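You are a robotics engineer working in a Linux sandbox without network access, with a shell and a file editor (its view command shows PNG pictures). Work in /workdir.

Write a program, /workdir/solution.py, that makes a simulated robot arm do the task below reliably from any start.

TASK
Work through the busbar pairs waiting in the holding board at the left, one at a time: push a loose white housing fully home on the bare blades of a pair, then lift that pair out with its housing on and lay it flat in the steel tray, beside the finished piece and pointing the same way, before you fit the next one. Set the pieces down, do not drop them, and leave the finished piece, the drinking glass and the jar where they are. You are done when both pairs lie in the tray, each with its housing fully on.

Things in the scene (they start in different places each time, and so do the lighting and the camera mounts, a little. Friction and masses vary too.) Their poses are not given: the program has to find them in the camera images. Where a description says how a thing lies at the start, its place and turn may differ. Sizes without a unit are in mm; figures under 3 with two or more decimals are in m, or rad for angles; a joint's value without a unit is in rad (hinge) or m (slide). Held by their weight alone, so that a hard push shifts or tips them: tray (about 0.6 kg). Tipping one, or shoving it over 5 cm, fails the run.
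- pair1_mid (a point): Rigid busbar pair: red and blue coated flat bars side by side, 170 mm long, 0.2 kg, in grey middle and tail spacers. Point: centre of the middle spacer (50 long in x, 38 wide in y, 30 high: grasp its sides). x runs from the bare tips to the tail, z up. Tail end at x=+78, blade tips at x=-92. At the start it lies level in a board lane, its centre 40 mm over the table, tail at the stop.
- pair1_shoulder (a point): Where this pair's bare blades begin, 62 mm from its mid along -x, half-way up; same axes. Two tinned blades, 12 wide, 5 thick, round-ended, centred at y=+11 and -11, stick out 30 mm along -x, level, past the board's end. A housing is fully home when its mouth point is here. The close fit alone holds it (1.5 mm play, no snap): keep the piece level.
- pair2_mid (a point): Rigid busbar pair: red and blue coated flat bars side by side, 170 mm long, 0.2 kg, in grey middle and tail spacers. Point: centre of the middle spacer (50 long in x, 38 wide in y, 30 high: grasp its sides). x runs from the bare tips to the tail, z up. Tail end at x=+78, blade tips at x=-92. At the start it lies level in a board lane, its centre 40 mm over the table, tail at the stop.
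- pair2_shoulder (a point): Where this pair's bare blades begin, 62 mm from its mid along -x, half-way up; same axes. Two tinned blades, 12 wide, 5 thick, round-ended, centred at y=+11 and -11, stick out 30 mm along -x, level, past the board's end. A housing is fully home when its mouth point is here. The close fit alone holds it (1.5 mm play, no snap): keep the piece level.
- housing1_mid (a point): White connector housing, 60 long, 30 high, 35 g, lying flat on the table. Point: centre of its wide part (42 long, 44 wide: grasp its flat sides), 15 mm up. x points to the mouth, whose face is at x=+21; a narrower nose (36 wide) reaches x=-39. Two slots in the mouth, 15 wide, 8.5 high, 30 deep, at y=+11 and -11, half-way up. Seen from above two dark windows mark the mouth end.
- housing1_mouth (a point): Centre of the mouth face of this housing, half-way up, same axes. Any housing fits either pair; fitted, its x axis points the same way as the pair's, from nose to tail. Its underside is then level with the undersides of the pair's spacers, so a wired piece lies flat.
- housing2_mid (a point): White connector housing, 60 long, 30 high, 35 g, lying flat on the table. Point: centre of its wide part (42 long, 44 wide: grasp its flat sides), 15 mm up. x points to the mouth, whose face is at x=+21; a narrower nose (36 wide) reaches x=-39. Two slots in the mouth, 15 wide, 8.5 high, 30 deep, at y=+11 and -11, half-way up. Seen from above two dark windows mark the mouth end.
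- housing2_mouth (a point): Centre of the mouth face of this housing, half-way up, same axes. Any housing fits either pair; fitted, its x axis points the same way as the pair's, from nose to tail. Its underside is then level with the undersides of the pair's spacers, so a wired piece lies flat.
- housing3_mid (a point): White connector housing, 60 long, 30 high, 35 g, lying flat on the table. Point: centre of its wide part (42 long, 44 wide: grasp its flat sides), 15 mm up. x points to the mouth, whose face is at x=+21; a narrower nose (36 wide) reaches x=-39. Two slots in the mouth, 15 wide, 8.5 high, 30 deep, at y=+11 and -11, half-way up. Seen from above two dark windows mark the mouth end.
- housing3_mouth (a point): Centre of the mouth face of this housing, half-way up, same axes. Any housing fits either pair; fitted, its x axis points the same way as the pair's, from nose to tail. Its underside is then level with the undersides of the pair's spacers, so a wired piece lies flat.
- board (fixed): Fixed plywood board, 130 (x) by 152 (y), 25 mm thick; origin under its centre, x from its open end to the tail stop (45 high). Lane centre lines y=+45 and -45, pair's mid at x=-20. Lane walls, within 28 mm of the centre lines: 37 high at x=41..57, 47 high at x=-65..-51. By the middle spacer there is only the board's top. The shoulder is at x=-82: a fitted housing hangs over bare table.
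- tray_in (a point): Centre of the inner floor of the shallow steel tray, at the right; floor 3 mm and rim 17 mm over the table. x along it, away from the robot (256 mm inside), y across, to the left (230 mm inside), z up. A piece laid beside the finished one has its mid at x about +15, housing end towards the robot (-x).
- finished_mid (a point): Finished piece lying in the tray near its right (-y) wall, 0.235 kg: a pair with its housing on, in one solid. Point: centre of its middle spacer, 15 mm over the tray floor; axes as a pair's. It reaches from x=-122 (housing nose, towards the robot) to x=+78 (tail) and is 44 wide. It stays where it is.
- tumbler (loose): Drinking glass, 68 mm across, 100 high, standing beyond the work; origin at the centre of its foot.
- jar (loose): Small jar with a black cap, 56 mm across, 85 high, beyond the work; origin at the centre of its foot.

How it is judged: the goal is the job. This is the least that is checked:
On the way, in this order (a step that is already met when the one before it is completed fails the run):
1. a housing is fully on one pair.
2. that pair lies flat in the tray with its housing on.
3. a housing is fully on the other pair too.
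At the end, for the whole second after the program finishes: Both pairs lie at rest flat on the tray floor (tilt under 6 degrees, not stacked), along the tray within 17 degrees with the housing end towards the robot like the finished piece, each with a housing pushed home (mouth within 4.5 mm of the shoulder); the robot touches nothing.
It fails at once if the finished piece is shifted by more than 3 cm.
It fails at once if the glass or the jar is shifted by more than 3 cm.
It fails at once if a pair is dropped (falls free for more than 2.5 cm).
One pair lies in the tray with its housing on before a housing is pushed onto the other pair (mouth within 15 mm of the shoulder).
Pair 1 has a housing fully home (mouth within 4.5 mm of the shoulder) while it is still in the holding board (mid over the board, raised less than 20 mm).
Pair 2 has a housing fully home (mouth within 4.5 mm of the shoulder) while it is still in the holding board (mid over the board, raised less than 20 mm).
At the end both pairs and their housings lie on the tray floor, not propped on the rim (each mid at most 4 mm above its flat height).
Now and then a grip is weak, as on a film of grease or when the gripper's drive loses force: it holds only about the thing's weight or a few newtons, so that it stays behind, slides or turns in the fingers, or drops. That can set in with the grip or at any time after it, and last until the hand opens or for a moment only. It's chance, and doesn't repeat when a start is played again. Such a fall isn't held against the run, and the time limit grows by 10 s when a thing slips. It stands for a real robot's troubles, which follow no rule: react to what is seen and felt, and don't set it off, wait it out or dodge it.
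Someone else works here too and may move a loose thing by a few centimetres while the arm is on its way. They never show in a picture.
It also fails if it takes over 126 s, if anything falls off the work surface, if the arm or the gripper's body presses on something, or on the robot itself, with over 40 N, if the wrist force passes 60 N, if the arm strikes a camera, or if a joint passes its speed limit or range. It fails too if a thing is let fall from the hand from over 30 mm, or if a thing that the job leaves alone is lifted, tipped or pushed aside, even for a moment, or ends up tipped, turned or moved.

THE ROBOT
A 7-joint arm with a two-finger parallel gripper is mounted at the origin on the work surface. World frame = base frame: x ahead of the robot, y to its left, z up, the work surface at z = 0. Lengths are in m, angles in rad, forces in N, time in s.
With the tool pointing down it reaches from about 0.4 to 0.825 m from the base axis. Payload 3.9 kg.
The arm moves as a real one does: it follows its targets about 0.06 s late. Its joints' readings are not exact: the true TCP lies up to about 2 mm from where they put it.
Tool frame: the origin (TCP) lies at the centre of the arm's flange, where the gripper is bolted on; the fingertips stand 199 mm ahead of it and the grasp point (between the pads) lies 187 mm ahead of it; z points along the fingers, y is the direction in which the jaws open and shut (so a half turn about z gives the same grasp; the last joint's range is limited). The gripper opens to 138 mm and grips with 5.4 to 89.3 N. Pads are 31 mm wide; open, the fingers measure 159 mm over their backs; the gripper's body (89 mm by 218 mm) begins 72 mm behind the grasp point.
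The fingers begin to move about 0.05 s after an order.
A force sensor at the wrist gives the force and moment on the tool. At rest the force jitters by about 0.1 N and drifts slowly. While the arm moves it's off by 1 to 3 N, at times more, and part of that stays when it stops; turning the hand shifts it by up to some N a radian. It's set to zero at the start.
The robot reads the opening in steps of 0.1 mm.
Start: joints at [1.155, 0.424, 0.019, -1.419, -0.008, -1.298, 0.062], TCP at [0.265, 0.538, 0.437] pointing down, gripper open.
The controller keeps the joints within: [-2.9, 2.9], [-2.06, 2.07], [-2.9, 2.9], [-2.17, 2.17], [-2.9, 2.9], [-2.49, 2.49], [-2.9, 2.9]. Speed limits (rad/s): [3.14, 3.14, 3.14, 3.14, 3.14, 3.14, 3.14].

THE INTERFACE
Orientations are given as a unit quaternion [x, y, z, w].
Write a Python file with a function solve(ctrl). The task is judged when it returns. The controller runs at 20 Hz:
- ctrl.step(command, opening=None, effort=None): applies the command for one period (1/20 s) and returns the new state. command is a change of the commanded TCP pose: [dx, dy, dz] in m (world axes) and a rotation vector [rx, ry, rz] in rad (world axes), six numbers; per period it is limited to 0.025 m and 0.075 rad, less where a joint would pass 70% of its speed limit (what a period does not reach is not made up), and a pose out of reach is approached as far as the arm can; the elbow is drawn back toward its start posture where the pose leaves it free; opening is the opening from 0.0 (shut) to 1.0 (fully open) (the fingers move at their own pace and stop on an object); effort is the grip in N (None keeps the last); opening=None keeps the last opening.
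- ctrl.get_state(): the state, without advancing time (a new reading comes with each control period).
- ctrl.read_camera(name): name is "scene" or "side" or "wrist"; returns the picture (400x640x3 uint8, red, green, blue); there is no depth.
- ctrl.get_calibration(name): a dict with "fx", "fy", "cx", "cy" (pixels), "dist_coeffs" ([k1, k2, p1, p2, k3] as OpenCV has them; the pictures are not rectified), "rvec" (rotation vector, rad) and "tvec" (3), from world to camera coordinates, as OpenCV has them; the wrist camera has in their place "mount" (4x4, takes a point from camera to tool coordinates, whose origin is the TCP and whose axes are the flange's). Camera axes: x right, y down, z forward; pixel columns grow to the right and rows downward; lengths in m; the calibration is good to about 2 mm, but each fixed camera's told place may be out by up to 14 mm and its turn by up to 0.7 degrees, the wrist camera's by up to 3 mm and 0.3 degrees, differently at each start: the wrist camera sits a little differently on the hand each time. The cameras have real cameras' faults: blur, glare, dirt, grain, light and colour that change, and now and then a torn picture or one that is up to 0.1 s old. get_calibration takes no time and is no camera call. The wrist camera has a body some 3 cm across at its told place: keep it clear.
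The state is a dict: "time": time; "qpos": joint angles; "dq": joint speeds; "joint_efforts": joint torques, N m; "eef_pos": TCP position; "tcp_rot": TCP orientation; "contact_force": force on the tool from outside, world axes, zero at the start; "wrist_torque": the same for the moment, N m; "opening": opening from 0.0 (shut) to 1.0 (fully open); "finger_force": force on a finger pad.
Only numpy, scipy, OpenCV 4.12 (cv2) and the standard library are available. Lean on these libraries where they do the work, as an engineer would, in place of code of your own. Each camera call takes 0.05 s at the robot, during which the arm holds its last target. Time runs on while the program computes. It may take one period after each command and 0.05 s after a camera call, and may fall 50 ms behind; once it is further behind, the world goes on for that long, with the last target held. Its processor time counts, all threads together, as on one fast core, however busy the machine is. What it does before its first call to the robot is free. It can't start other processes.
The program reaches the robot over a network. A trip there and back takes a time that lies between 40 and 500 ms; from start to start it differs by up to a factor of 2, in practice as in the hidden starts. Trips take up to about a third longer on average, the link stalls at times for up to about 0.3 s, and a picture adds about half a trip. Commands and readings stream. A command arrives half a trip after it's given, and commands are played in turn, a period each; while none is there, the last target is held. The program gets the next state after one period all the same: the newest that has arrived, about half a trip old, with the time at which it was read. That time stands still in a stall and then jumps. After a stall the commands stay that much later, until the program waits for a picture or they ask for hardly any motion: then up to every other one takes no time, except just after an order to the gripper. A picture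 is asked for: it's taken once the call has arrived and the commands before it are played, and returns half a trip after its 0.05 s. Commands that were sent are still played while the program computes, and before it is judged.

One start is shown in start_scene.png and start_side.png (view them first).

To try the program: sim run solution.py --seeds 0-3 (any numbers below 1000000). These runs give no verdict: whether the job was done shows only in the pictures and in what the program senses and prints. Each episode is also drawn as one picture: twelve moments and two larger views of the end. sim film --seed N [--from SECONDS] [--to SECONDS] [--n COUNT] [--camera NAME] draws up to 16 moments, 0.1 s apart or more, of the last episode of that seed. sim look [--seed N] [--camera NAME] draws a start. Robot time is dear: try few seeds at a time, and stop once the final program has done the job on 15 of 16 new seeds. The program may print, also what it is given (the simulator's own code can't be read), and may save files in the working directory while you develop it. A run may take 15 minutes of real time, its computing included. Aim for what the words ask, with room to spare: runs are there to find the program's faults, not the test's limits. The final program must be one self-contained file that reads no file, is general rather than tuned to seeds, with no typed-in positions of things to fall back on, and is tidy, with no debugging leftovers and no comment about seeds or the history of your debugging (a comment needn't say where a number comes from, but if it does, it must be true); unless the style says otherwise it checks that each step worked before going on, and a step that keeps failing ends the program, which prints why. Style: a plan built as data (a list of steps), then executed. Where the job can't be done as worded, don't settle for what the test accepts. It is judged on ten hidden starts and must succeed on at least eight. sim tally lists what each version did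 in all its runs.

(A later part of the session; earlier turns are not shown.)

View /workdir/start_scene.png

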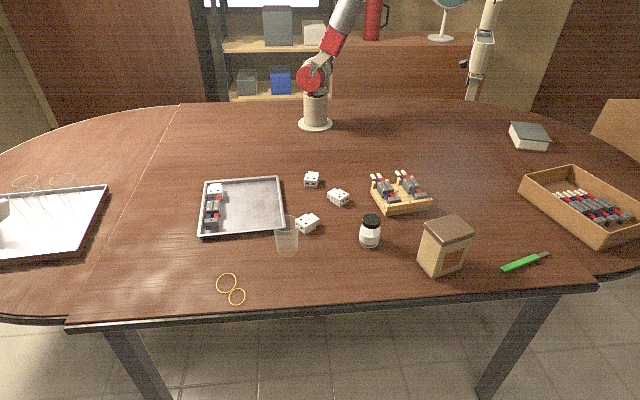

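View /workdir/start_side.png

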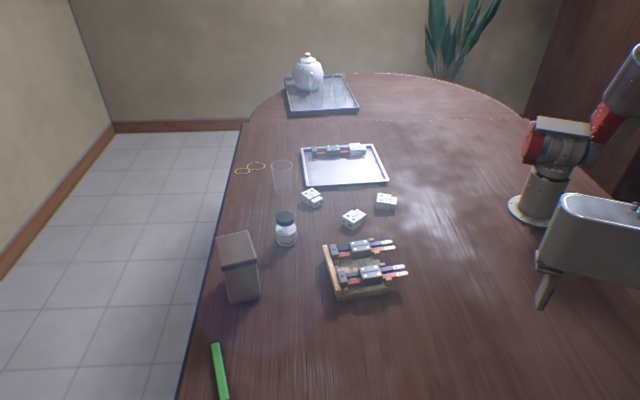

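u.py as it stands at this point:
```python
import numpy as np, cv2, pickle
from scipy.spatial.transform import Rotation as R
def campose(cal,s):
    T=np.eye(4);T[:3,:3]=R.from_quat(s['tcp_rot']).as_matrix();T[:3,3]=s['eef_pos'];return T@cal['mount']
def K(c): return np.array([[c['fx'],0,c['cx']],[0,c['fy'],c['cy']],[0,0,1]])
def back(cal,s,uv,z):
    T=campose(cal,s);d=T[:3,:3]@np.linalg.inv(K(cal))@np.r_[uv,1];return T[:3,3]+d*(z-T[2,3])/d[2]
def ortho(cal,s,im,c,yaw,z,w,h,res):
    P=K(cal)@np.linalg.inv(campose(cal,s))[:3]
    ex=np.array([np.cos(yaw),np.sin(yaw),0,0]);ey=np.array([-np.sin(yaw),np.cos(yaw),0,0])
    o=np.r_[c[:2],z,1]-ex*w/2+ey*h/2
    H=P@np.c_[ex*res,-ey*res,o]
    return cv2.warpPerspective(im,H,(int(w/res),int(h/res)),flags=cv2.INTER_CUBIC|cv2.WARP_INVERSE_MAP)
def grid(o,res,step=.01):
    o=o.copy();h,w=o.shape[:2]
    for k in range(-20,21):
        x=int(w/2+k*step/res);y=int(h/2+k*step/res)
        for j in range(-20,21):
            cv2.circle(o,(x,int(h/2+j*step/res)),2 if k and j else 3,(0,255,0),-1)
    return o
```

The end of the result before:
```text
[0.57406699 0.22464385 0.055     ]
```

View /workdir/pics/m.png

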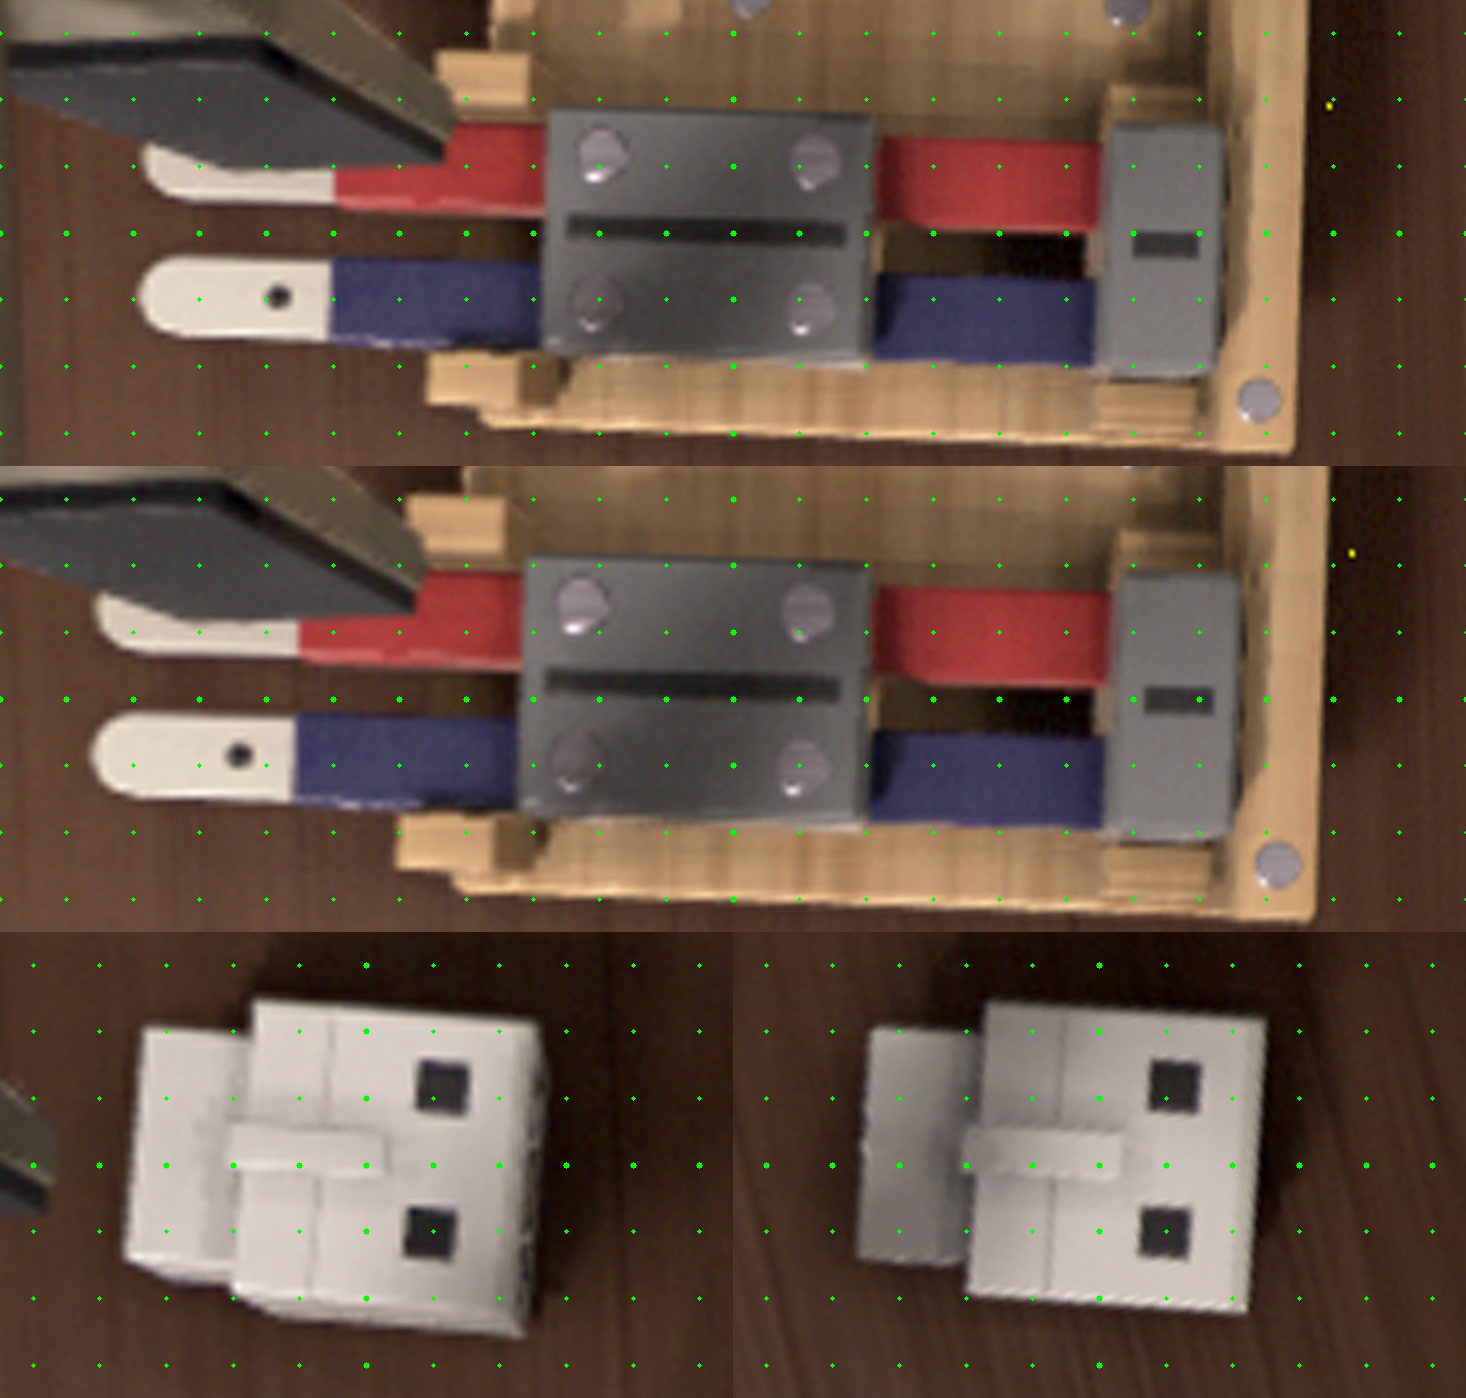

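```bash
cd /workdir; cat > p2.py <<'E'
import numpy as np, cv2, pickle, time
from scipy.spatial.transform import Rotation as R
def down(yaw): return R.from_euler('z',yaw)*R.from_euler('x',np.pi)
def solve(ctrl):
    s=ctrl.get_state(); P=[s['eef_pos'].copy(),R.from_quat(s['tcp_rot'])]
    print(s['eef_pos'],s['qpos'])
    cal={n:ctrl.get_calibration(n) for n in ("scene","side","wrist")}
    shots=[];log=[]
    def st(c,op=None):
        P[0]=P[0]+c[:3];P[1]=R.from_rotvec(c[3:])*P[1]
        s=ctrl.step(c,op);log.append((s,P[0].copy(),P[1].as_quat()))
    def move(p,r,v=0.3,op=None):
        p=np.array(p);d=p-P[0];w=(r*P[1].inv()).as_rotvec()
        n=int(max(np.linalg.norm(d)/v,np.linalg.norm(w)/0.8,0.3)*1.5*20)+1
        t=np.linspace(0,1,n+1);u=np.diff(3*t*t-2*t**3)
        for k in u: st(np.r_[d*k,w*k],op)
    def hold(n=40):
        for i in range(n): st(np.zeros(6))
    def shot(n='wrist'):
        im=ctrl.read_camera(n);s=ctrl.get_state();shots.append((n,im,s))
    move([.54,0,.46],down(0),op=1);hold();shot()
    move([.5,.22,.30],down(0.1));hold();shot()
    move([.44,.2,.27],down(0.2));hold()
    move([.44,.202,.27],down(0.2));hold()
    move([.44,.202,.2715],down(0.2));hold()
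    move([.48,.21,.2715],down(0.2),v=.025);hold();shot()
    move([.56,-.2,.36],down(0));hold();shot()
    k=int(abs(cal['scene']['tvec'][0])*1e6)
    pickle.dump((cal,shots,log),open(f"data/b_{k}.pkl",'wb'));print(k)
E
sim run p2.py --seeds 2 2>&1 | tail; cat > pl.py <<'E'
from u import *
import glob
cal,shots,log=pickle.load(open(glob.glob('data/b_*')[0],'rb'))
np.set_printoptions(suppress=True,linewidth=200)
for i,(s,p,q) in enumerate(log):
    if i>60 and i%4==0:
        _,p,q=log[i-9]
        print(round(s['time'],2),(p*1e3).round(1),((s['eef_pos']-p)*1e3).round(1),((R.from_quat(s['tcp_rot'])*R.from_quat(q).inv()).as_rotvec()*1e3).round(1),(s['qpos']*1e3).round(1)[:4])
E
python3 pl.py
```

```text
seed 2: ran (28.81 s)
  peaks (forces smoothed over 0.04 s; joint_speed as a share of its limit): {'wrist_N': 3.13, 'joint_speed': 0.19}; upsets: ['housing1 was moved 19 mm at 23.2 s']
  printed:
    [0.26206964 0.54034955 0.43673964] [ 1.15500593  0.4243302   0.02598323 -1.41975709 -0.00495511 -1.29599313
      0.05886909]
    59689
seed 2 drawn, picture: /workdir/pics/film_5_2.png
1 run
3.06 [534.7  10.3 459.6] [-7.  -1.4  0.8] [-6.1  0.2 -5.6] [  320.9   336.7  -325.6 -1524.9]
3.27 [539.8   0.4 460. ] [-0.7 -3.   0.8] [-4.9  0.2 -9.2] [  280.5   355.   -308.7 -1496.4]
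3.48 [540.  -0. 460.] [ 2.8 -2.6  0.1] [ -3.7   1.9 -10.3] [  263.4   358.2  -287.3 -1490.4]
3.67 [540.  -0. 460.] [ 4.3 -1.3 -1. ] [-5.8  3.9 -7.5] [  252.6   358.3  -268.5 -1490.5]
3.87 [540.  -0. 460.] [ 5.1 -1.4 -0.2] [-6.6  2.3 -7.3] [  240.2   355.   -250.8 -1490.5]
4.07 [540.  -0. 460.] [ 4.3 -1.8  1.4] [-6.1 -0.2 -7.7] [  228.3   348.4  -234.4 -1493.3]
4.23 [540.  -0. 460.] [ 3.6 -2.   1. ] [-6.   0.4 -8. ] [  219.2   344.7  -221.5 -1497.9]
4.47 [540.  -0. 460.] [ 3.2 -2.1  0.7] [-5.9  0.9 -8.2] [  207.3   340.9  -204.8 -1501.8]
4.63 [540.  -0. 460.] [ 3.1 -2.1  0.6] [-6.   1.1 -8.2] [  199.4   338.6  -193.6 -1503.9]
4.73 [540.  -0. 460.] [ 3.1 -2.1  0.5] [-6.   1.1 -8.2] [  194.9   337.4  -187.2 -1505. ]
5.8 [540.  -0. 460.] [ 3.1 -2.2  0.5] [-6.   1.2 -8.2] [  167.7   330.1  -149.3 -1511.2]
5.99 [540.  -0. 460.] [ 3.1 -2.1  0.5] [-6.   1.2 -8.2] [  167.8   330.1  -149.3 -1511.2]
6.12 [538.7   7.  454.9] [ 4.  -7.8  4.1] [ -6.8   0.3 -12.3] [  167.6   329.2  -145.1 -1516.1]
6.4 [533.8  34.4 435. ] [ 2.5 -1.4  0.2] [-5.5 -0.7 -9.3] [  213.6   328.3  -120.1 -1576.3]
6.59 [526.3  75.2 405.3] [ 1.8 -3.5  6.1] [-3.4 -5.6 -8.1] [  272.    332.1   -98.3 -1631.6]
6.82 [517.9 121.8 371.4] [1.  1.6 2.2] [-2.7 -5.6 -6.3] [  349.2   360.1   -70.5 -1691.2]
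7.02 [509.7 166.4 339. ] [0.7 2.9 2.5] [-2.4 -5.1 -2.8] [  419.    396.7   -49.  -1725.1]
7.18 [503.4 201.5 313.5] [1.  0.6 5.3] [-1.4 -3.8  1. ] [  468.    429.    -35.1 -1739.1]
7.36 [500.1 219.2 300.6] [ 2.4 -2.   2.9] [-4.5 -0.9 -4.5] [  490.5   453.7   -29.4 -1744.3]
7.61 [500. 220. 300.] [ 3.1 -2.   0.8] [-6.2 -0.1 -7.3] [  491.3   458.6   -29.  -1744.8]
7.82 [500. 220. 300.] [ 3.1 -2.   0.5] [-6.3  0.2 -7.4] [  491.3   459.    -29.  -1744.7]
8.01 [500. 220. 300.] [ 3.1 -2.   0.4] [-6.4  0.4 -7.4] [  491.3   459.2   -28.9 -1744.7]
8.21 [500. 220. 300.] [ 3.1 -2.   0.4] [-6.5  0.5 -7.4] [  491.3   459.3   -29.  -1744.7]
8.41 [500. 220. 300.] [ 3.1 -2.   0.3] [-6.5  0.5 -7.4] [  491.3   459.4   -28.9 -1744.7]
8.56 [500. 220. 300.] [ 3.  -1.9  0.3] [-5.7  0.9 -7.5] [  491.4   459.4   -29.  -1744.7]
8.8 [500. 220. 300.] [ 3.  -2.2  0.4] [-6.2  0.7 -8.2] [  492.4   459.4   -31.1 -1744.7]
9.02 [500. 220. 300.] [ 3.  -2.2  0.4] [-6.2  0.7 -8.1] [  492.9   459.4   -31.5 -1744.7]
9.87 [500. 220. 300.] [ 2.9 -2.2  0.4] [-6.1  0.7 -8.1] [  493.3   459.4   -32.1 -1744.7]
10.07 [500. 220. 300.] [ 3.  -2.2 -0. ] [-6.5  1.4 -8.1] [  493.3   460.1   -32.1 -1744.8]
10.21 [487.  215.7 293.5] [ 9.9 -0.5  0.4] [ -7.1   2.4 -16.9] [  494.1   457.1   -32.  -1768.4]
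10.46 [453.  204.3 276.5] [ 3.3 -5.9 -3.9] [-11.4  11.1 -13.5] [  502.8   418.4   -32.9 -1902.6]
10.64 [440. 200. 270.] [ 3.3 -2.  -2. ] [-11.2   9.4  -8.1] [  516.    406.6   -34.4 -1938.3]
10.88 [440. 200. 270.] [ 3.6 -1.   0. ] [-6.  -0.9 -6. ] [  520.2   402.5   -37.7 -1938.2]
11.06 [440. 200. 270.] [ 3.5 -1.6  0.5] [-5.  -2.5 -7.4] [  520.8   401.3   -39.9 -1938.9]
11.28 [440. 200. 270.] [ 3.1 -2.1  0.4] [-5.6 -1.  -8.1] [  522.1   401.3   -42.2 -1939.4]
11.48 [440. 200. 270.] [ 2.9 -2.3  0.5] [-6.  -0.2 -8.2] [  523.8   401.3   -44.5 -1939.4]
11.68 [440. 200. 270.] [ 2.7 -2.4  0.5] [-6.2  0.2 -8.2] [  525.3   401.3   -46.5 -1939.4]
11.88 [440. 200. 270.] [ 2.5 -2.5  0.6] [-6.2  0.3 -8.2] [  526.9   401.3   -48.4 -1939.4]
12.02 [440. 200. 270.] [ 2.4 -2.5  0.6] [-6.2  0.4 -8.2] [  527.8   401.3   -49.6 -1939.4]
12.25 [440. 200. 270.] [ 2.3 -2.6  0.7] [-6.2  0.4 -8.2] [  529.1   401.3   -51.3 -1939.4]
12.47 [440. 200. 270.] [ 2.1 -2.7  0.7] [-6.2  0.4 -8.2] [  530.5   401.3   -53.1 -1939.4]
12.68 [440.  200.1 270. ] [ 2.3 -2.7  1. ] [-6.2  0.5 -8.2] [  531.7   401.3   -54.7 -1938.4]
12.88 [440. 201. 270.] [ 2.9 -2.5  1. ] [-5.7 -0.5 -7.4] [  533.9   402.9   -55.7 -1936.1]
13.01 [440.  201.9 270. ] [ 3.  -2.6  0.7] [-5.8 -0.4 -6.9] [  535.8   404.3   -56.3 -1934.9]
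13.25 [440. 202. 270.] [ 3.1 -2.1  0.5] [-6.1  0.1 -7.8] [  537.7   405.3   -57.7 -1934. ]
13.41 [440. 202. 270.] [ 3.1 -2.1  0.5] [-6.1  0.  -8.4] [  538.5   405.6   -58.9 -1933.8]
13.68 [440. 202. 270.] [ 3.1 -2.1  0.5] [-6.1 -0.  -9.1] [  539.6   405.8   -60.2 -1933.5]
13.88 [440. 202. 270.] [ 3.1 -2.1  0.5] [-6.1 -0.1 -8.5] [  540.2   405.9   -61.  -1933.4]
13.99 [440. 202. 270.] [ 3.1 -2.1  0.5] [-6.1 -0.1 -8.4] [  540.7   406.    -61.7 -1933.2]
14.28 [440. 202. 270.] [ 3.1 -2.1  0.5] [-6.  -0.1 -8.2] [  541.8   406.3   -63.1 -1933. ]
14.47 [440. 202. 270.] [ 3.1 -2.2  0.5] [-6.2  0.2 -8.2] [  542.4   406.4   -63.8 -1932.8]
14.68 [440. 202. 270.] [ 3.  -2.2  0.4] [-6.3  0.3 -8.2] [  542.9   406.6   -64.6 -1932.8]
14.78 [440. 202. 270.] [ 3.  -2.2  0.4] [-6.3  0.3 -8.2] [  543.2   406.6   -64.9 -1932.8]
15.07 [440. 202. 270.] [ 3.  -2.2  0.4] [-6.4  0.5 -8.2] [  543.9   406.8   -65.8 -1932.8]
15.28 [440.  202.  270.3] [ 3.4 -2.   0.5] [-6.  -0.3 -8.2] [  544.4   406.8   -66.5 -1931.4]
15.44 [440.  202.  271.2] [ 3.4 -2.  -0.2] [-6.3  0.2 -8. ] [  544.8   406.8   -67.  -1930.9]
15.68 [440.  202.  271.5] [ 3.3 -2.1 -0.4] [-7.   1.3 -8. ] [  545.4   406.8   -67.6 -1930.6]
15.86 [440.  202.  271.5] [ 3.2 -2.1 -0.4] [-7.   1.4 -8.2] [  545.7   406.8   -68.1 -1930.6]
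16.07 [440.  202.  271.5] [ 3.2 -2.1 -0.4] [-7.   1.5 -8.2] [  546.    406.8   -68.5 -1930.6]
16.21 [440.  202.  271.5] [ 3.1 -2.1 -0.4] [-7.   1.5 -8. ] [  546.3   406.8   -68.8 -1930.6]
16.48 [440.  202.  271.5] [ 3.1 -2.1 -0.4] [-7.   1.6 -8. ] [  546.7   406.8   -69.3 -1930.6]
16.62 [440.  202.  271.5] [ 3.1 -2.2  0.1] [-6.6  0.8 -8.1] [  546.9   406.    -69.6 -1930.5]
16.79 [440.  202.  271.5] [ 3.  -2.2  0.3] [-6.3  0.4 -8.3] [  547.1   405.4   -69.9 -1930.6]
17.07 [440.  202.  271.5] [ 3.  -2.2  0.5] [-6.3  0.5 -8.2] [  547.4   405.3   -70.3 -1930.2]
17.23 [440.  202.  271.5] [ 3.4 -2.   0.8] [-5.7 -0.9 -8.2] [  547.6   405.3   -70.5 -1929.3]
17.48 [440.  202.  271.5] [ 3.5 -2.   0.8] [-5.8 -1.  -7.9] [  547.8   405.3   -70.9 -1929.3]
17.68 [440.  202.  271.5] [ 3.4 -2.   0.8] [-5.5 -0.8 -8.1] [  548.    405.3   -71.1 -1929.3]
17.87 [441.2 202.2 271.5] [ 2.5 -2.1  1.3] [-6.1  0.5 -7.4] [  548.    405.3   -71.2 -1927.5]
18.07 [443.6 202.7 271.5] [ 2.2 -1.7  2.9] [-3.7 -4.1 -6.8] [  547.4   405.4   -71.1 -1922. ]
18.27 [447.  203.4 271.5] [ 2.7 -2.4  1.9] [-4.9 -2.6 -8.8] [  543.4   412.6   -71.1 -1913.3]
18.47 [451.1 204.2 271.5] [ 2.8 -3.3  1. ] [ -6.2  -1.  -10.8] [  539.2   420.5   -71.1 -1903.4]
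18.68 [455.7 205.1 271.5] [ 3.  -3.2  0.6] [ -6.1  -0.1 -11.2] [  534.2   428.4   -68.8 -1891.2]
18.87 [460.6 206.1 271.5] [ 2.  -2.7  0.5] [ -5.3   0.3 -10. ] [  530.9   434.4   -66.1 -1881. ]
18.97 [465.4 207.1 271.5] [-0.5 -2.9  0.4] [-5.1  0.5 -9.7] [  528.9   438.1   -65.  -1874.8]
19.26 [470.  208.  271.5] [ 1.9 -2.4  0.5] [-5.9  0.1 -8.4] [  522.9   448.2   -62.1 -1857.1]
19.46 [474.  208.8 271.5] [ 0.4 -2.9  0.4] [-7.6  3.5 -8.5] [  520.    452.6   -60.8 -1849.6]
19.67 [477.1 209.4 271.5] [ 1.6 -2.5  0.5] [-5.9 -0.3 -8.2] [  516.7   458.3   -59.2 -1839.5]
19.88 [479.2 209.8 271.5] [ 2.4 -2.3  0.5] [-5.8 -0.6 -8.2] [  514.    462.5   -57.8 -1832.1]
20.03 [480.  210.  271.5] [ 2.8 -2.2  0.5] [-5.9 -0.3 -8.2] [  512.8   464.2   -57.1 -1829.1]
20.27 [480.  210.  271.5] [ 3.1 -2.1  0.5] [-6.  -0.1 -7.9] [  512.1   464.7   -56.3 -1828.2]
20.47 [480.  210.  271.5] [ 3.2 -2.1  0.5] [-6.1 -0.1 -7.7] [  511.8   464.7   -56.  -1828.2]
20.63 [480.  210.  271.5] [ 3.2 -2.1  0.4] [-6.1 -0.1 -7.6] [  511.6   464.7   -55.7 -1828.2]
20.87 [480.  210.  271.5] [ 3.2 -2.1  0.4] [-6.1 -0.1 -7.3] [  511.3   464.7   -55.3 -1828.2]
21.06 [480.  210.  271.5] [ 3.2 -2.1  0.4] [-6.1 -0.1 -7.9] [  511.1   464.7   -55.1 -1828.2]
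21.18 [480.  210.  271.5] [ 3.3 -2.1  0.4] [-6.1 -0.1 -8. ] [  511.    464.7   -54.9 -1828.2]
21.44 [480.  210.  271.5] [ 3.3 -2.   0.4] [-6.1 -0.  -8.1] [  510.7   464.7   -54.5 -1828.2]
22.33 [480.  210.  271.5] [ 3.3 -2.   0.4] [-6.1 -0.  -8.1] [  510.2   464.7   -53.9 -1828.2]
22.58 [480.  210.  271.5] [ 3.3 -2.   0.4] [-6.1 -0.  -8.1] [  510.2   464.7   -53.9 -1828.2]
22.74 [480.  210.  271.5] [ 3.3 -2.   0.4] [-6.1 -0.  -8.1] [  510.2   464.7   -53.8 -1828.2]
22.96 [481.9 200.  273.7] [ 2.9  4.2 -1.8] [-6.3  0.6 -6.4] [  502.5   464.7   -53.8 -1828.2]
23.14 [487.3 172.7 279.6] [ 1.2 18.  -3.5] [-5.4 -2.2  8.2] [  478.3   456.1   -56.2 -1829.6]
23.39 [495.2 132.  288.3] [ 1.3 11.6 -2.2] [-6.3 -0.7  0.9] [  403.    434.1   -74.6 -1836.3]
23.6 [505.   81.9 299.1] [-1.9 10.6 -4.6] [-8.3  7.   0.2] [  316.8   419.1   -91.  -1836.1]
23.78 [515.8  26.4 311.1] [-4.6 16.2 -6.6] [-8.6 14.6  2.4] [  228.8   412.9  -105.5 -1816.7]
23.99 [526.9 -30.6 323.4] [-3.8 14.2 -4.4] [-6.6  6.5  0.9] [  122.4   412.7  -119.2 -1774. ]
24.16 [537.6 -85.1 335.2] [-5.8 22.2 -3.5] [-6.1  1.8  4.1] [   38.4   418.8  -126.3 -1727.7]
24.39 [ 547.  -133.2  345.6] [-4.1  9.3 -0.8] [-6.   1.6 -5.1] [  -71.4   442.   -129.1 -1653.7]
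24.6 [ 554.3 -170.9  353.7] [-5.2 -0.5  0.4] [ -7.4   2.2 -18.1] [ -153.8   465.3  -129.2 -1590.3]
24.8 [ 558.9 -194.3  358.8] [-2.3 -2.9  1. ] [ -6.5   0.8 -18.1] [ -199.9   485.8  -123.  -1541. ]
24.99 [ 560. -200.  360.] [ 1.5 -3.6  0.7] [ -5.2   1.  -12.7] [ -216.1   495.4  -112.7 -1521. ]
25.18 [ 560. -200.  360.] [ 3.1 -1.2  0.3] [-4.8  1.8 -6. ] [ -217.2   495.6  -104.  -1520.7]
25.39 [ 560. -200.  360.] [ 4.1 -0.3 -0. ] [-5.3  2.4 -4.4] [ -220.5   495.6   -96.  -1520.7]
25.54 [ 560. -200.  360.] [ 4.2 -1.  -0.2] [-5.5  2.8 -5.7] [ -224.9   495.6   -91.2 -1520.8]
25.77 [ 560. -200.  360.] [ 4.4 -2.3 -0.6] [-5.7  3.1 -7.7] [ -231.8   495.6   -83.6 -1520.7]
25.98 [ 560. -200.  360.] [ 4.8 -2.6 -0. ] [-6.2  1.1 -8.1] [ -236.3   494.3   -77.4 -1520.7]
26.18 [ 560. -200.  360.] [ 3.8 -2.4  0.5] [-6.1  0.8 -8.2] [ -240.1   491.    -71.8 -1524.2]
26.36 [ 560. -200.  360.] [ 3.4 -2.2  0.6] [-6.2  0.7 -8.2] [ -243.2   489.2   -66.9 -1526.2]
```

```bash
cd /workdir; cat > part1.py <<'E'
"""Fit a housing on each busbar pair and lay the wired pieces in the tray.

Every thing is found with the wrist camera, by matching a model of its visible
surface to the picture.  The job is the list of steps made by build_plan();
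each step checks its own result and, if that is wrong, names the step to go on from.

Poses are 4x4 matrices in the world frame.  The "hand" frame lies between the
fingertips with z up and x towards the wrist camera, so a thing gripped by its
sides has the same axes as the hand.
"""
from collections import Counter, namedtuple
from itertools import product

import cv2
import numpy as np
from scipy import ndimage, optimize
from scipy.spatial.transform import Rotation

cv2.setNumThreads(1)

MM = 1e-3
PERIOD = 0.05
FULL_OPENING = 138 * MM
FINGER_THICKNESS = 10.5 * MM
PAD_HALF_WIDTH = 15.5 * MM
TCP_TO_HAND = np.array([[1, 0, 0, 0], [0, -1, 0, 0], [0, 0, -1, 199 * MM], [0, 0, 0, 1.0]])

HALF_HEIGHT = 15 * MM           # of a housing and of a pair's spacers
BOARD_TOP = 25 * MM
TRAY_FLOOR = 3 * MM
HOUSING_WIDTH = 44 * MM
SPACER_WIDTH = 38 * MM
BLADE_LENGTH = 30 * MM
HOME_X = -83 * MM               # mid of a housing that is fully home, in its pair's frame
LANE_PITCH = 90 * MM


# ------------------------------------------------------------------ geometry

def pose(x=0.0, y=0.0, z=0.0, yaw=0.0, pitch=0.0, roll=0.0):
    matrix = np.eye(4)
    matrix[:3, :3] = Rotation.from_euler("ZYX", [yaw, pitch, roll]).as_matrix()
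    matrix[:3, 3] = x, y, z
    return matrix


def yaw_of(frame):
    return np.arctan2(frame[1, 0], frame[0, 0])


def level(frame, z=None):
    """The frame without its tilt, and at height z if that is given."""
    return pose(*frame[:2, 3], frame[2, 3] if z is None else z, yaw_of(frame))


def relative(base, frame):
    return np.linalg.inv(base) @ frame


def distance(a, b):
    return np.linalg.norm(a[:2, 3] - b[:2, 3])


def transform(frame, points):
    return points @ frame[:3, :3].T + frame[:3, 3]


def rotvec(matrix):
    return Rotation.from_matrix(matrix[:3, :3]).as_rotvec()


# -------------------------------------------------------------------- models

# A patch is a flat, level rectangle (x0, x1, y0, y1) at height z on a thing, in mm.  In
# the picture's `channel` it shows marks (x, y, half length, half width, corner radius,
# contrast).  Patches that are not `sharp` help to recognise a thing but not to place it.
Patch = namedtuple("Patch", "name channel z area marks sharp", defaults=[True])
# `sketch` names the patches that the coarse search looks for; `reach` is their radius.
Model = namedtuple("Model", "patches sketch reach")


def mirrored(x, y, *rest):
    return [(x, y, *rest), (x, -y, *rest)]


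WINDOWS = mirrored(8, 11, 3.8, 3.8, 0, -1)
HOUSING = Model([
    Patch("windows", "grey", 15, (0, 17, -19, 19), WINDOWS),
    Patch("outline", "white", 15, (-47, 29, -30, 30),
          [(0, 0, 21, 22, 0, 1), (-30, 0, 9, 18, 0, 1)] + WINDOWS, False),
], ("outline",), 56)

BARS = [
    Patch("red front", "red", 3, (-58, -33, 1, 21), [(0, 11, 99, 6.8, 0, 1)]),
    Patch("red rear", "red", 3, (32, 53, 1, 21), [(0, 11, 99, 6.8, 0, 1)]),
    Patch("blue front", "blue", 3, (-58, -33, -21, -1), [(0, -11, 99, 6.8, 0, 1)]),
    Patch("blue rear", "blue", 3, (32, 53, -21, -1), [(0, -11, 99, 6.8, 0, 1)]),
]
SPACERS = [
    Patch("middle slot", "grey", 15, (-24, 24, -6, 6), [(0, 0, 21, 1.7, 0, -1)]),
    Patch("tail slot", "grey", 15, (61.5, 76.5, -8, 8), [(69, 0, 5, 1.7, 0, -1)]),
]
BLADES = Patch("blades", "white", 2.5, (-97, -55, -21, 21),
               mirrored(-83, 11, 9, 6, 6, 1) + mirrored(-71, 11, 9, 6, 0, 1)
               + mirrored(-70.5, 11, 2, 2, 2, -1))
PAIR = Model(BARS + SPACERS, [bar.name for bar in BARS], 64)
BARE_PAIR = PAIR._replace(patches=PAIR.patches + [BLADES])

TRAY_OUTSIDE = [(0, 0, 131, 118, 0, 1)]
TRAY = Model([
    Patch("far rim", "steel", 14, (121, 141, -100, 100), TRAY_OUTSIDE),
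    Patch("near rim", "steel", 14, (-141, -121, -100, 100), TRAY_OUTSIDE),
    Patch("left rim", "steel", 14, (-115, 115, 108, 128), TRAY_OUTSIDE),
    Patch("right rim", "steel", 14, (-115, 115, -128, -108), TRAY_OUTSIDE),
], ("far rim", "near rim", "left rim", "right rim"), 176)


def paint(patch, x, y, blur):
    """What the patch looks like at the points x, y, its edges softened by blur (all in mm)."""
    bright, dark = np.zeros_like(x), np.zeros_like(x)
    for cx, cy, half_x, half_y, radius, contrast in patch.marks:
        dx, dy = abs(x - cx) - half_x + radius, abs(y - cy) - half_y + radius
        outside = (np.hypot(np.maximum(dx, 0), np.maximum(dy, 0))
                   + np.minimum(np.maximum(dx, dy), 0) - radius)
        layer = bright if contrast > 0 else dark
        np.maximum(layer, 0.5 - 0.5 * np.tanh(outside / blur), out=layer)
    return bright - dark


def standardised(values):
    centred = values - values.mean()
    return centred / (np.linalg.norm(centred) + 1e-6)


# -------------------------------------------------------------------- vision

# `scores` holds the correlation of each patch that was in sight, `score` their mean.
Sighting = namedtuple("Sighting", "pose score scores")


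class View:
    """One wrist picture, with the place it was taken from."""

    def __init__(self, image, hand, opening, intrinsics, mount):
        self.hand = hand
        camera = hand @ mount
        self.eye = camera[:3, 3]
        self.focal = intrinsics[0, 0]
        self.projection = intrinsics @ np.linalg.inv(camera)[:3]
        rgb = cv2.GaussianBlur(image.astype(np.float32), (0, 0), 0.6)
        red, green, blue = cv2.split(np.log(rgb + 15))
        self.channels = {
            "grey": rgb.mean(axis=2),
            "white": np.ascontiguousarray(rgb[..., 2]),
            "red": red - 2 * green + blue,
            "blue": blue - 0.7 * green - 0.3 * red,
            "steel": blue - red,
        }
        self.clear = self._clear_of_hand(image.shape[:2], opening)

    def _clear_of_hand(self, shape, opening):
        """Mask of the pixels that the gripper's body and fingers do not hide."""
        gap = opening / 2 / MM
        boxes = [((-20, 48), (-112, 112), (82, 90))]
        for side in (-1, 1):
            boxes.append(((-17, 17), (side * (gap - 1), side * (gap + 12)), (-2, 84)))
            boxes.append(((-26, 26), (side * gap, side * (gap + 42)), (68, 84)))
        mask = np.ones(shape, np.uint8)
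        for box in boxes:
            corners = self.project(transform(self.hand, np.array(list(product(*box))) * MM))
            cv2.fillConvexPoly(mask, cv2.convexHull(corners.round().astype(np.int32)), 0)
        return mask

    def project(self, points):
        uvw = transform(self.projection, points)
        return uvw[:, :2] / np.maximum(uvw[:, 2:], 1e-3)

    def _sample(self, image, points, mode="nearest"):
        return ndimage.map_coordinates(image, self.project(points).T[::-1], order=1, mode=mode)

    def _templates(self, patches, frame, blur):
        """(patch, points, template) for every patch that is mostly in sight."""
        pixel = (self.eye[2] - frame[2, 3]) / self.focal / MM
        templates = []
        for patch in patches:
            x0, x1, y0, y1 = patch.area
            pitch = max(0.8 * pixel, 0.6 * blur, np.sqrt((x1 - x0) * (y1 - y0) / 1500))
            x, y = (axis.ravel() for axis in np.meshgrid(
                np.linspace(x0, x1, int((x1 - x0) / pitch) + 1),
                np.linspace(y0, y1, int((y1 - y0) / pitch) + 1)))
            points = np.c_[x, y, np.full_like(x, patch.z)] * MM
            seen = self._sample(self.clear, transform(frame, points), "constant") > 0
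            if seen.mean() > 0.55:
                look = paint(patch, x[seen], y[seen], max(blur, 1.1 * pixel))
                templates.append((patch, points[seen], standardised(look)))
        return templates

    def _observed(self, patch, points, frame):
        return standardised(self._sample(self.channels[patch.channel], transform(frame, points)))

    def rate(self, model, frame):
        """How well the model matches the picture at this pose."""
        scores = {patch.name: float(self._observed(patch, points, frame) @ template)
                  for patch, points, template in self._templates(model.patches, frame, 0)}
        enough = len(scores) > len(model.patches) / 2
        return Sighting(frame, np.mean(list(scores.values())) if enough else 0.0, scores)

    def refine(self, model, frame, free=("x", "y", "yaw"), blurs=(2.5, 0)):
        """Move the model from this pose, in the `free` coordinates, to where it matches best."""
        units = np.array([MM if name in "xyz" else 0.02 for name in free])
        sharp = [patch for patch in model.patches if patch.sharp]
        for blur in blurs:
            templates = self._templates(sharp, frame, blur)
            if not templates:
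                break
            weights = [max(self._observed(patch, points, frame) @ template, 0.2) ** (1 if blur else 3)
                       for patch, points, template in templates]

            def moved(change, start=frame):
                return start @ pose(**dict(zip(free, change * units)))

            def residuals(change):
                trial = moved(change)
                return np.concatenate([0.01 * change] + [
                    weight * (self._observed(patch, points, trial) - template)
                    for weight, (patch, points, template) in zip(weights, templates)])

            def jacobian(change):
                return np.column_stack([(residuals(change + step) - residuals(change - step)) / 0.6
                                        for step in 0.3 * np.eye(len(free))])

            frame = moved(optimize.least_squares(residuals, np.zeros(len(free)), jacobian,
                                                 max_nfev=8, ftol=1e-3, xtol=1e-2).x)
        return self.rate(model, frame)

    def _candidates(self, model, centre, radius, turn, count):
        """The poses near `centre` at which the model's sketch best matches a top view."""
        cell = 2.0 if model.reach < 100 else 3.0
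        patches = [patch for patch in model.patches if patch.name in model.sketch]
        margin, span = int(model.reach / cell), int(radius / MM / cell)
        size = 2 * (margin + span) + 1
        corner = -(margin + span) * cell * MM
        to_picture = self.projection @ centre @ np.array(
            [[cell * MM, 0, corner], [0, cell * MM, corner], [0, 0, patches[0].z * MM], [0, 0, 1]])

        def top_view(image):
            return cv2.warpPerspective(image, to_picture, (size, size),
                                       flags=cv2.INTER_LINEAR | cv2.WARP_INVERSE_MAP)

        clear = top_view(self.clear) > 0
        if not clear.any():
            return []
        maps = {}
        for channel in {patch.channel for patch in patches}:
            top = top_view(self.channels[channel])
            maps[channel] = np.where(clear, top, np.median(top[clear]))
        u, v = np.meshgrid(*2 * [np.arange(-margin, margin + 1) * cell])
        angles = np.linspace(-turn, turn, 2 * int(np.ceil(turn * model.reach / 11)) + 1)
        responses = []
        for angle in angles:
            x, y = u * np.cos(angle) + v * np.sin(angle), v * np.cos(angle) - u * np.sin(angle)
            kernels = {channel: np.zeros(u.shape, np.float32) for channel in maps}
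            for patch in patches:
                x0, x1, y0, y1 = patch.area
                inside = (x >= x0) & (x <= x1) & (y >= y0) & (y <= y1)
                kernels[patch.channel][inside] = standardised(paint(patch, x[inside], y[inside], cell / 2))
            responses.append(sum(cv2.matchTemplate(maps[channel], kernels[channel], cv2.TM_CCORR)
                                 for channel in maps))
        best, best_angle = np.max(responses, axis=0), np.argmax(responses, axis=0)
        rows, columns = np.nonzero(best == ndimage.maximum_filter(best, 9))
        order = np.argsort(-best[rows, columns])[:count]
        return [centre @ pose((column - span) * cell * MM, (row - span) * cell * MM, 0,
                              angles[best_angle[row, column]])
                for row, column in zip(rows[order], columns[order])]

    def search(self, model, centre, radius, turn=np.pi, count=4, least=0.6):
        """Sightings of the model within `radius` and `turn` of a level pose, best first."""
        sightings = [self.refine(model, frame)
                     for frame in self._candidates(model, centre, radius, turn, count)]
        kept = []
        for sighting in sorted(sightings, key=lambda s: -s.score):
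            if sighting.score > least and all(distance(sighting.pose, other.pose) > 30 * MM for other in kept):
                kept.append(sighting)
        return kept
E
cat > tv.py <<'E'
from part1 import *
import pickle,glob,time
def mk(cal,im,s):
    T=np.eye(4);T[:3,:3]=Rotation.from_quat(s['tcp_rot']).as_matrix();T[:3,3]=s['eef_pos']
    K=np.array([[cal['fx'],0,cal['cx']],[0,cal['fy'],cal['cy']],[0,0,1]])
    return View(im,T@TCP_TO_HAND,s['opening']*FULL_OPENING,K,relative(TCP_TO_HAND,cal['mount']))
def fmt(s): return f"{(s.pose[:3,3]*1e3).round(1)} {np.degrees(yaw_of(s.pose)):.1f} sc {s.score:.2f} "+' '.join(f'{v:.2f}' for v in s.scores.values())
if __name__=='__main__':
  for f in sorted(glob.glob('data/[ab]_*')):
    cal,shots,log=pickle.load(open(f,'rb'));print(f);out=[]
    for n,im,s in shots[3 if 'a_' in f else 0:]:
        v=mk(cal['wrist'],im,s);print(' view',v.hand[:3,3].round(2))
        out.append((im*(0.5+0.5*v.clear[...,None])).astype(np.uint8))
        t=time.process_time()
        for nm,m,z in (('H',HOUSING,.015),('P',PAIR,.04),('F',PAIR,.018)):
            for k in v.search(m,pose(.6,0,z),.36,count=10 if nm=='H' else 6,least=.45): 
                if nm=='F' and k.pose[1,3]>0 or nm=='P' and k.pose[1,3]<0: continue
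                print('   ',nm,fmt(k))
                if nm=='P': print('        z',fmt(v.refine(BARE_PAIR,k.pose,free=('x','y','z','yaw'))))
                if nm=='F':
                    for t_ in v.search(TRAY,level(k.pose@pose(-.015,.085),.003),.03,.15,count=1,least=0): print('        T',fmt(t_),(relative(t_.pose,k.pose)[:2,3]*1e3).round(1))
        print('   t',round(time.process_time()-t,2))
  cv2.imwrite('pics/m.png',np.vstack([np.hstack(out[i:i+2]) for i in (0,2)])[...,::-1])
E
OMP_NUM_THREADS=1 python3 tv.py
```

View /workdir/pics/m.png

```text
data/a_57057.pkl
 view [ 0.6  -0.    0.24]
    H [685.9   6.3  15. ] -19.0 sc 0.98 0.98 0.98
    H [591.5  53.2  15. ] -8.3 sc 0.97 0.97 0.96
    H [ 580.  -290.1   15. ] 3.8 sc 0.91 0.97 0.84
    P [572.5 318.5  40. ] -7.5 sc 0.57 0.65 0.87 0.87 -0.12
        z [575.  307.1  53. ] -6.6 sc 0.62 0.64 0.90 0.88 0.07
    F [ 667.8 -280.2   18. ] 3.9 sc 0.69 0.88 0.89 0.89 0.94 0.31 0.23
        T [ 637.7 -188.     3. ] 5.5 sc 0.77 0.98 0.97 0.35 [ 21.1 -94.6]
   t 0.81
 view [0.56 0.2  0.13]
    H [589.7  52.1  15. ] -8.7 sc 0.97 0.99 0.96
    H [683.9   5.1  15. ] -19.1 sc 0.96 0.98 0.94
    H [572.4 305.7  15. ] -92.8 sc 0.55 0.48 0.61
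    P [565.2 227.1  40. ] -5.1 sc 0.76 0.98 0.99 0.90 0.19
        z [568.7 226.9  37.9] -4.8 sc 0.96 0.98 0.99 0.96 0.92
    P [570.3 316.6  40. ] -6.2 sc 0.66 0.85 0.95 0.90 -0.05
        z [570.7 315.4  42.6] -6.0 sc 0.67 0.84 0.95 0.90 -0.02
   t 0.77
 view [0.52 0.2  0.08]
    H [589.8  50.   15. ] -8.8 sc 0.97 0.99 0.95
    H [684.3   2.4  15. ] -19.4 sc 0.92 0.98 0.86
    P [572.3 315.8  40. ] -5.8 sc 0.69 0.91 0.94 0.76 0.16
        z [572.8 316.5  38.5] -5.8 sc 0.70 0.91 0.95 0.78 0.18
    P [564.8 225.5  40. ] -4.7 sc 0.67 0.97 0.99 0.57 0.17
        z [565.3 225.8  37.5] -4.8 sc 0.69 0.97 0.99 0.59 0.20
    P [654.1 218.6  40. ] -4.2 sc 0.54 0.96 0.98 0.10 0.12
        z [654.1 218.6  37.9] -4.5 sc 0.39 0.97 -0.08 0.98 0.07 0.12 0.26
   t 0.78
 view [ 0.55 -0.    0.1 ]
    H [689.2   7.9  15. ] -18.8 sc 0.98 0.99 0.97
    H [594.4  54.6  15. ] -8.3 sc 0.94 0.95 0.93
    H [ 584.  -290.6   15. ] 4.1 sc 0.93 0.97 0.89
    P [566.2 230.3  40. ] -4.9 sc 0.59 0.66 0.50 0.91 0.28
        z [566.9 227.9  42.3] -4.8 sc 0.59 0.66 0.50 0.91 0.31
    F [ 673.  -279.3   18. ] 3.3 sc 0.69 0.53 0.70 0.86 0.94 0.42
   t 0.78
 view [ 0.6  -0.    0.07]
    H [688.2  10.1  15. ] -18.6 sc 0.94 0.97 0.91
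    H [ 584.7 -288.1   15. ] -2.5 sc 0.88 0.98 0.77
    F [ 669.3 -275.4   18. ] 1.5 sc 0.54 0.59 0.68 0.56 0.92 -0.03 0.52
        T [ 640.9 -184.5    3. ] 5.8 sc 0.74 0.98 0.95 0.30 [ 19.2 -93.3]
   t 0.78
 view [ 0.58 -0.22  0.16]
    H [691.7   4.4  15. ] -18.8 sc 0.86 0.98 0.74
    H [597.1  51.3  15. ] -8.5 sc 0.84 0.98 0.71
    H [ 584.6 -290.4   15. ] 106.7 sc 0.69 0.69 0.69
    F [ 668.4 -284.5   18. ] 4.1 sc 0.94 0.95 0.95 0.93 0.97 0.93 0.92
        T [ 643.6 -191.6    3. ] 5.8 sc 0.75 0.98 0.99 0.28 [ 15.3 -94.9]
    F [ 585.1 -290.4   18. ] 4.0 sc 0.65 0.96 0.98 -0.24 0.88
        T [ 593.2 -196.5    3. ] 5.6 sc 0.36 -0.18 0.99 0.28 [-17.2 -92.7]
   t 0.78
data/a_73905.pkl
 view [ 0.6  -0.    0.24]
    H [641.3  29.3  15. ] -10.2 sc 0.95 0.94 0.95
    H [633.1 -68.   15. ] -33.0 sc 0.93 0.93 0.93
    P [571.8 308.2  40. ] -8.2 sc 0.55 0.69 0.88 -0.27 0.92
        z [571.9 308.2  40.3] -8.3 sc 0.56 0.68 0.88 -0.23 0.92
   t 0.67
 view [0.56 0.2  0.13]
    H [640.1  27.4  15. ] -11.6 sc 0.91 0.94 0.88
    H [567.7 298.6  15. ] -103.3 sc 0.50 0.42 0.58
    H [616.6 198.   15. ] -115.4 sc 0.45 0.44 0.47
    H [651.4 282.7  15. ] -89.7 sc 0.45 0.42 0.49
    P [575.  308.5  40. ] -12.7 sc 0.77 0.76 0.98 0.86 0.46
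        z [572.2 307.   45.9] -12.1 sc 0.90 0.69 0.98 0.99 0.95
   t 0.69
 view [0.52 0.19 0.08]
    H [640.5  24.7  15. ] -11.9 sc 0.88 0.90 0.85
    H [655.1 283.3  15. ] -89.9 sc 0.46 0.45 0.46
    P [546.7 221.1  40. ] -12.4 sc 0.73 0.93 0.97 0.94 0.07
        z [547.2 220.7  43.3] -12.3 sc 0.72 0.94 0.97 0.94 0.06
    P [576.9 307.3  40. ] -11.8 sc 0.62 0.65 0.93 0.45 0.47
        z [574.2 304.3  49.3] -12.7 sc 0.76 0.53 0.96 0.95 0.58
   t 0.71
 view [ 0.55 -0.    0.1 ]
    H [636.3 -67.8  15. ] -33.5 sc 0.97 0.99 0.96
    H [644.5  30.3  15. ] -11.0 sc 0.97 0.99 0.96
    P [570.8 313.3  40. ] -16.4 sc 0.51 0.41 0.92 0.63 0.54 0.08
        z [571.4 314.5  38.1] -14.8 sc 0.48 0.36 0.93 0.36 0.56 -0.24 0.90
   t 0.64
 view [ 0.6  -0.01  0.07]
    H [643.3  26.3  15. ] -11.2 sc 0.95 0.97 0.94
    H [634.7 -71.5  15. ] -33.8 sc 0.94 0.96 0.92
   t 0.64
 view [ 0.58 -0.22  0.16]
    H [648.2  32.1  15. ] -11.0 sc 0.83 0.94 0.71
    H [640.3 -66.3  15. ] -33.0 sc 0.80 0.91 0.69
    H [ 671.4 -189.2   15. ] 8.5 sc 0.50 0.56 0.43
   t 0.58
data/a_98753.pkl
 view [ 0.6  -0.    0.24]
    H [639.6  37.3  15. ] -28.3 sc 0.98 0.98 0.98
    H [653.5 -73.2  15. ] -8.8 sc 0.98 0.98 0.98
    H [ 571.3 -182.4   15. ] 92.6 sc 0.53 0.55 0.51
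    P [575.6 147.1  40. ] 14.1 sc 0.74 0.98 0.97 0.65 0.37
        z [573.1 143.9  45.4] 14.4 sc 0.94 0.95 0.97 0.98 0.85
   t 0.69
 view [0.56 0.2  0.13]
    H [637.5  35.   15. ] -28.2 sc 0.97 0.98 0.95
    H [651.1 -74.8  15. ] -9.1 sc 0.94 0.98 0.91
    H [587.6 196.8  15. ] 12.5 sc 0.46 0.17 0.74
    P [573.5 144.6  40. ] 14.8 sc 0.76 0.97 0.94 0.72 0.42
        z [570.7 143.8  40.4] 14.8 sc 0.94 0.97 0.93 0.96 0.88
   t 0.71
 view [0.52 0.19 0.08]
    H [637.8  31.9  15. ] -28.3 sc 0.94 0.99 0.90
    H [651.4 -78.8  15. ] -9.4 sc 0.90 0.98 0.82
    P [574.  142.8  40. ] 14.8 sc 0.79 0.97 0.95 0.75 0.50
        z [571.2 142.2  41.1] 14.7 sc 0.93 0.96 0.94 0.95 0.87
    P [552.1 231.   40. ] 14.4 sc 0.79 0.97 0.96 0.71 0.51
        z [548.2 229.3  42.9] 14.4 sc 0.95 0.96 0.95 0.98 0.90
   t 0.78
 view [0.55 0.   0.1 ]
    H [656.3 -70.   15. ] -8.7 sc 0.98 0.99 0.97
    H [641.8  40.5  15. ] -27.8 sc 0.97 0.98 0.96
    H [ 578.8 -364.3   15. ] 23.1 sc 0.63 0.58 0.67
    H [ 571.1 -181.    15. ] -179.1 sc 0.46 0.43 0.50
    P [576.7 150.2  40. ] 14.3 sc 0.78 0.91 0.94 0.75 0.50
        z [574.4 146.3  44.5] 15.0 sc 0.92 0.87 0.93 0.99 0.90
   t 0.75
 view [ 0.6  -0.01  0.07]
    H [654.  -73.8  15. ] -9.1 sc 0.97 0.98 0.97
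    H [640.1  36.7  15. ] -27.9 sc 0.96 0.96 0.97
   t 0.72
 view [ 0.58 -0.22  0.16]
    H [657.1 -71.4  15. ] -9.0 sc 0.95 0.98 0.91
    H [643.1  39.   15. ] -27.8 sc 0.87 0.97 0.77
    H [ 575.3 -189.3   15. ] 90.6 sc 0.47 0.53 0.42
   t 0.64
data/b_59689.pkl
 view [ 0.54 -0.    0.26]
    H [680.7 -72.4  15. ] -20.0 sc 0.97 0.97 0.97
    H [540.9  49.9  15. ] 0.9 sc 0.96 0.98 0.95
    P [564. 174.  40.] -9.5 sc 0.89 0.90 0.81 0.87 0.95 0.91 0.89
        z [563.9 175.5  36.8] -9.5 sc 0.89 0.89 0.82 0.88 0.95 0.92 0.90
    P [580.  262.5  40. ] -9.8 sc 0.83 0.77 0.78 0.74 0.93 0.88 0.86
        z [580.  262.1  40.5] -9.3 sc 0.84 0.81 0.73 0.73 0.91 0.87 0.93 0.93
   t 0.66
 view [0.5  0.22 0.1 ]
    H [677.9 -73.9  15. ] -19.7 sc 0.89 0.97 0.81
    H [535.7  47.1  15. ] -94.9 sc 0.68 0.65 0.71
    H [ 432.  -199.6   15. ] 179.0 sc 0.46 0.53 0.39
    P [560.9 173.9  40. ] -9.8 sc 0.98 0.97 1.00 0.97 1.00 0.96 0.97
        z [561.  173.6  38.9] -9.9 sc 0.98 0.97 1.00 0.98 1.00 0.97 0.98
    P [576.9 262.6  40. ] -9.8 sc 0.97 0.97 0.95 0.96 0.99 0.96 0.97
        z [577.  262.7  39.3] -9.8 sc 0.97 0.97 0.95 0.96 0.99 0.96 0.97 0.98
    P [645.  159.4  40. ] -9.8 sc 0.47 1.00 0.25 1.00 -0.01 0.12
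        z [644.9 159.5  40.6] -9.8 sc 0.46 1.00 0.24 1.00 -0.01 0.12 0.39
   t 0.77
 view [0.48 0.21 0.07]
    H [535.2  46.1  15. ] -90.4 sc 0.69 0.72 0.66
    P [561.3 173.4  40. ] -9.9 sc 0.98 0.97 1.00 0.97 1.00 0.97 0.98
        z [561.4 173.2  39.1] -9.9 sc 0.98 0.97 1.00 0.97 0.99 0.97 0.99
    P [577.2 262.1  40. ] -9.9 sc 0.94 0.93 0.92 0.94 0.99 0.94
        z [577.2 262.4  38.5] -9.9 sc 0.94 0.94 0.92 0.93 0.98 0.94 0.94
   t 0.75
 view [ 0.56 -0.2   0.16]
    H [684.4 -72.   15. ] -19.8 sc 0.89 0.98 0.79
    H [546.6  30.1  15. ] -91.4 sc 0.53 0.23 0.83
    P [567.8 173.6  40. ] -9.7 sc 0.80 0.72 0.74 0.61 0.97 0.97
        z [567.7 175.2  38.6] -9.5 sc 0.81 0.73 0.74 0.61 0.96 0.97 0.84
   t 0.62
```

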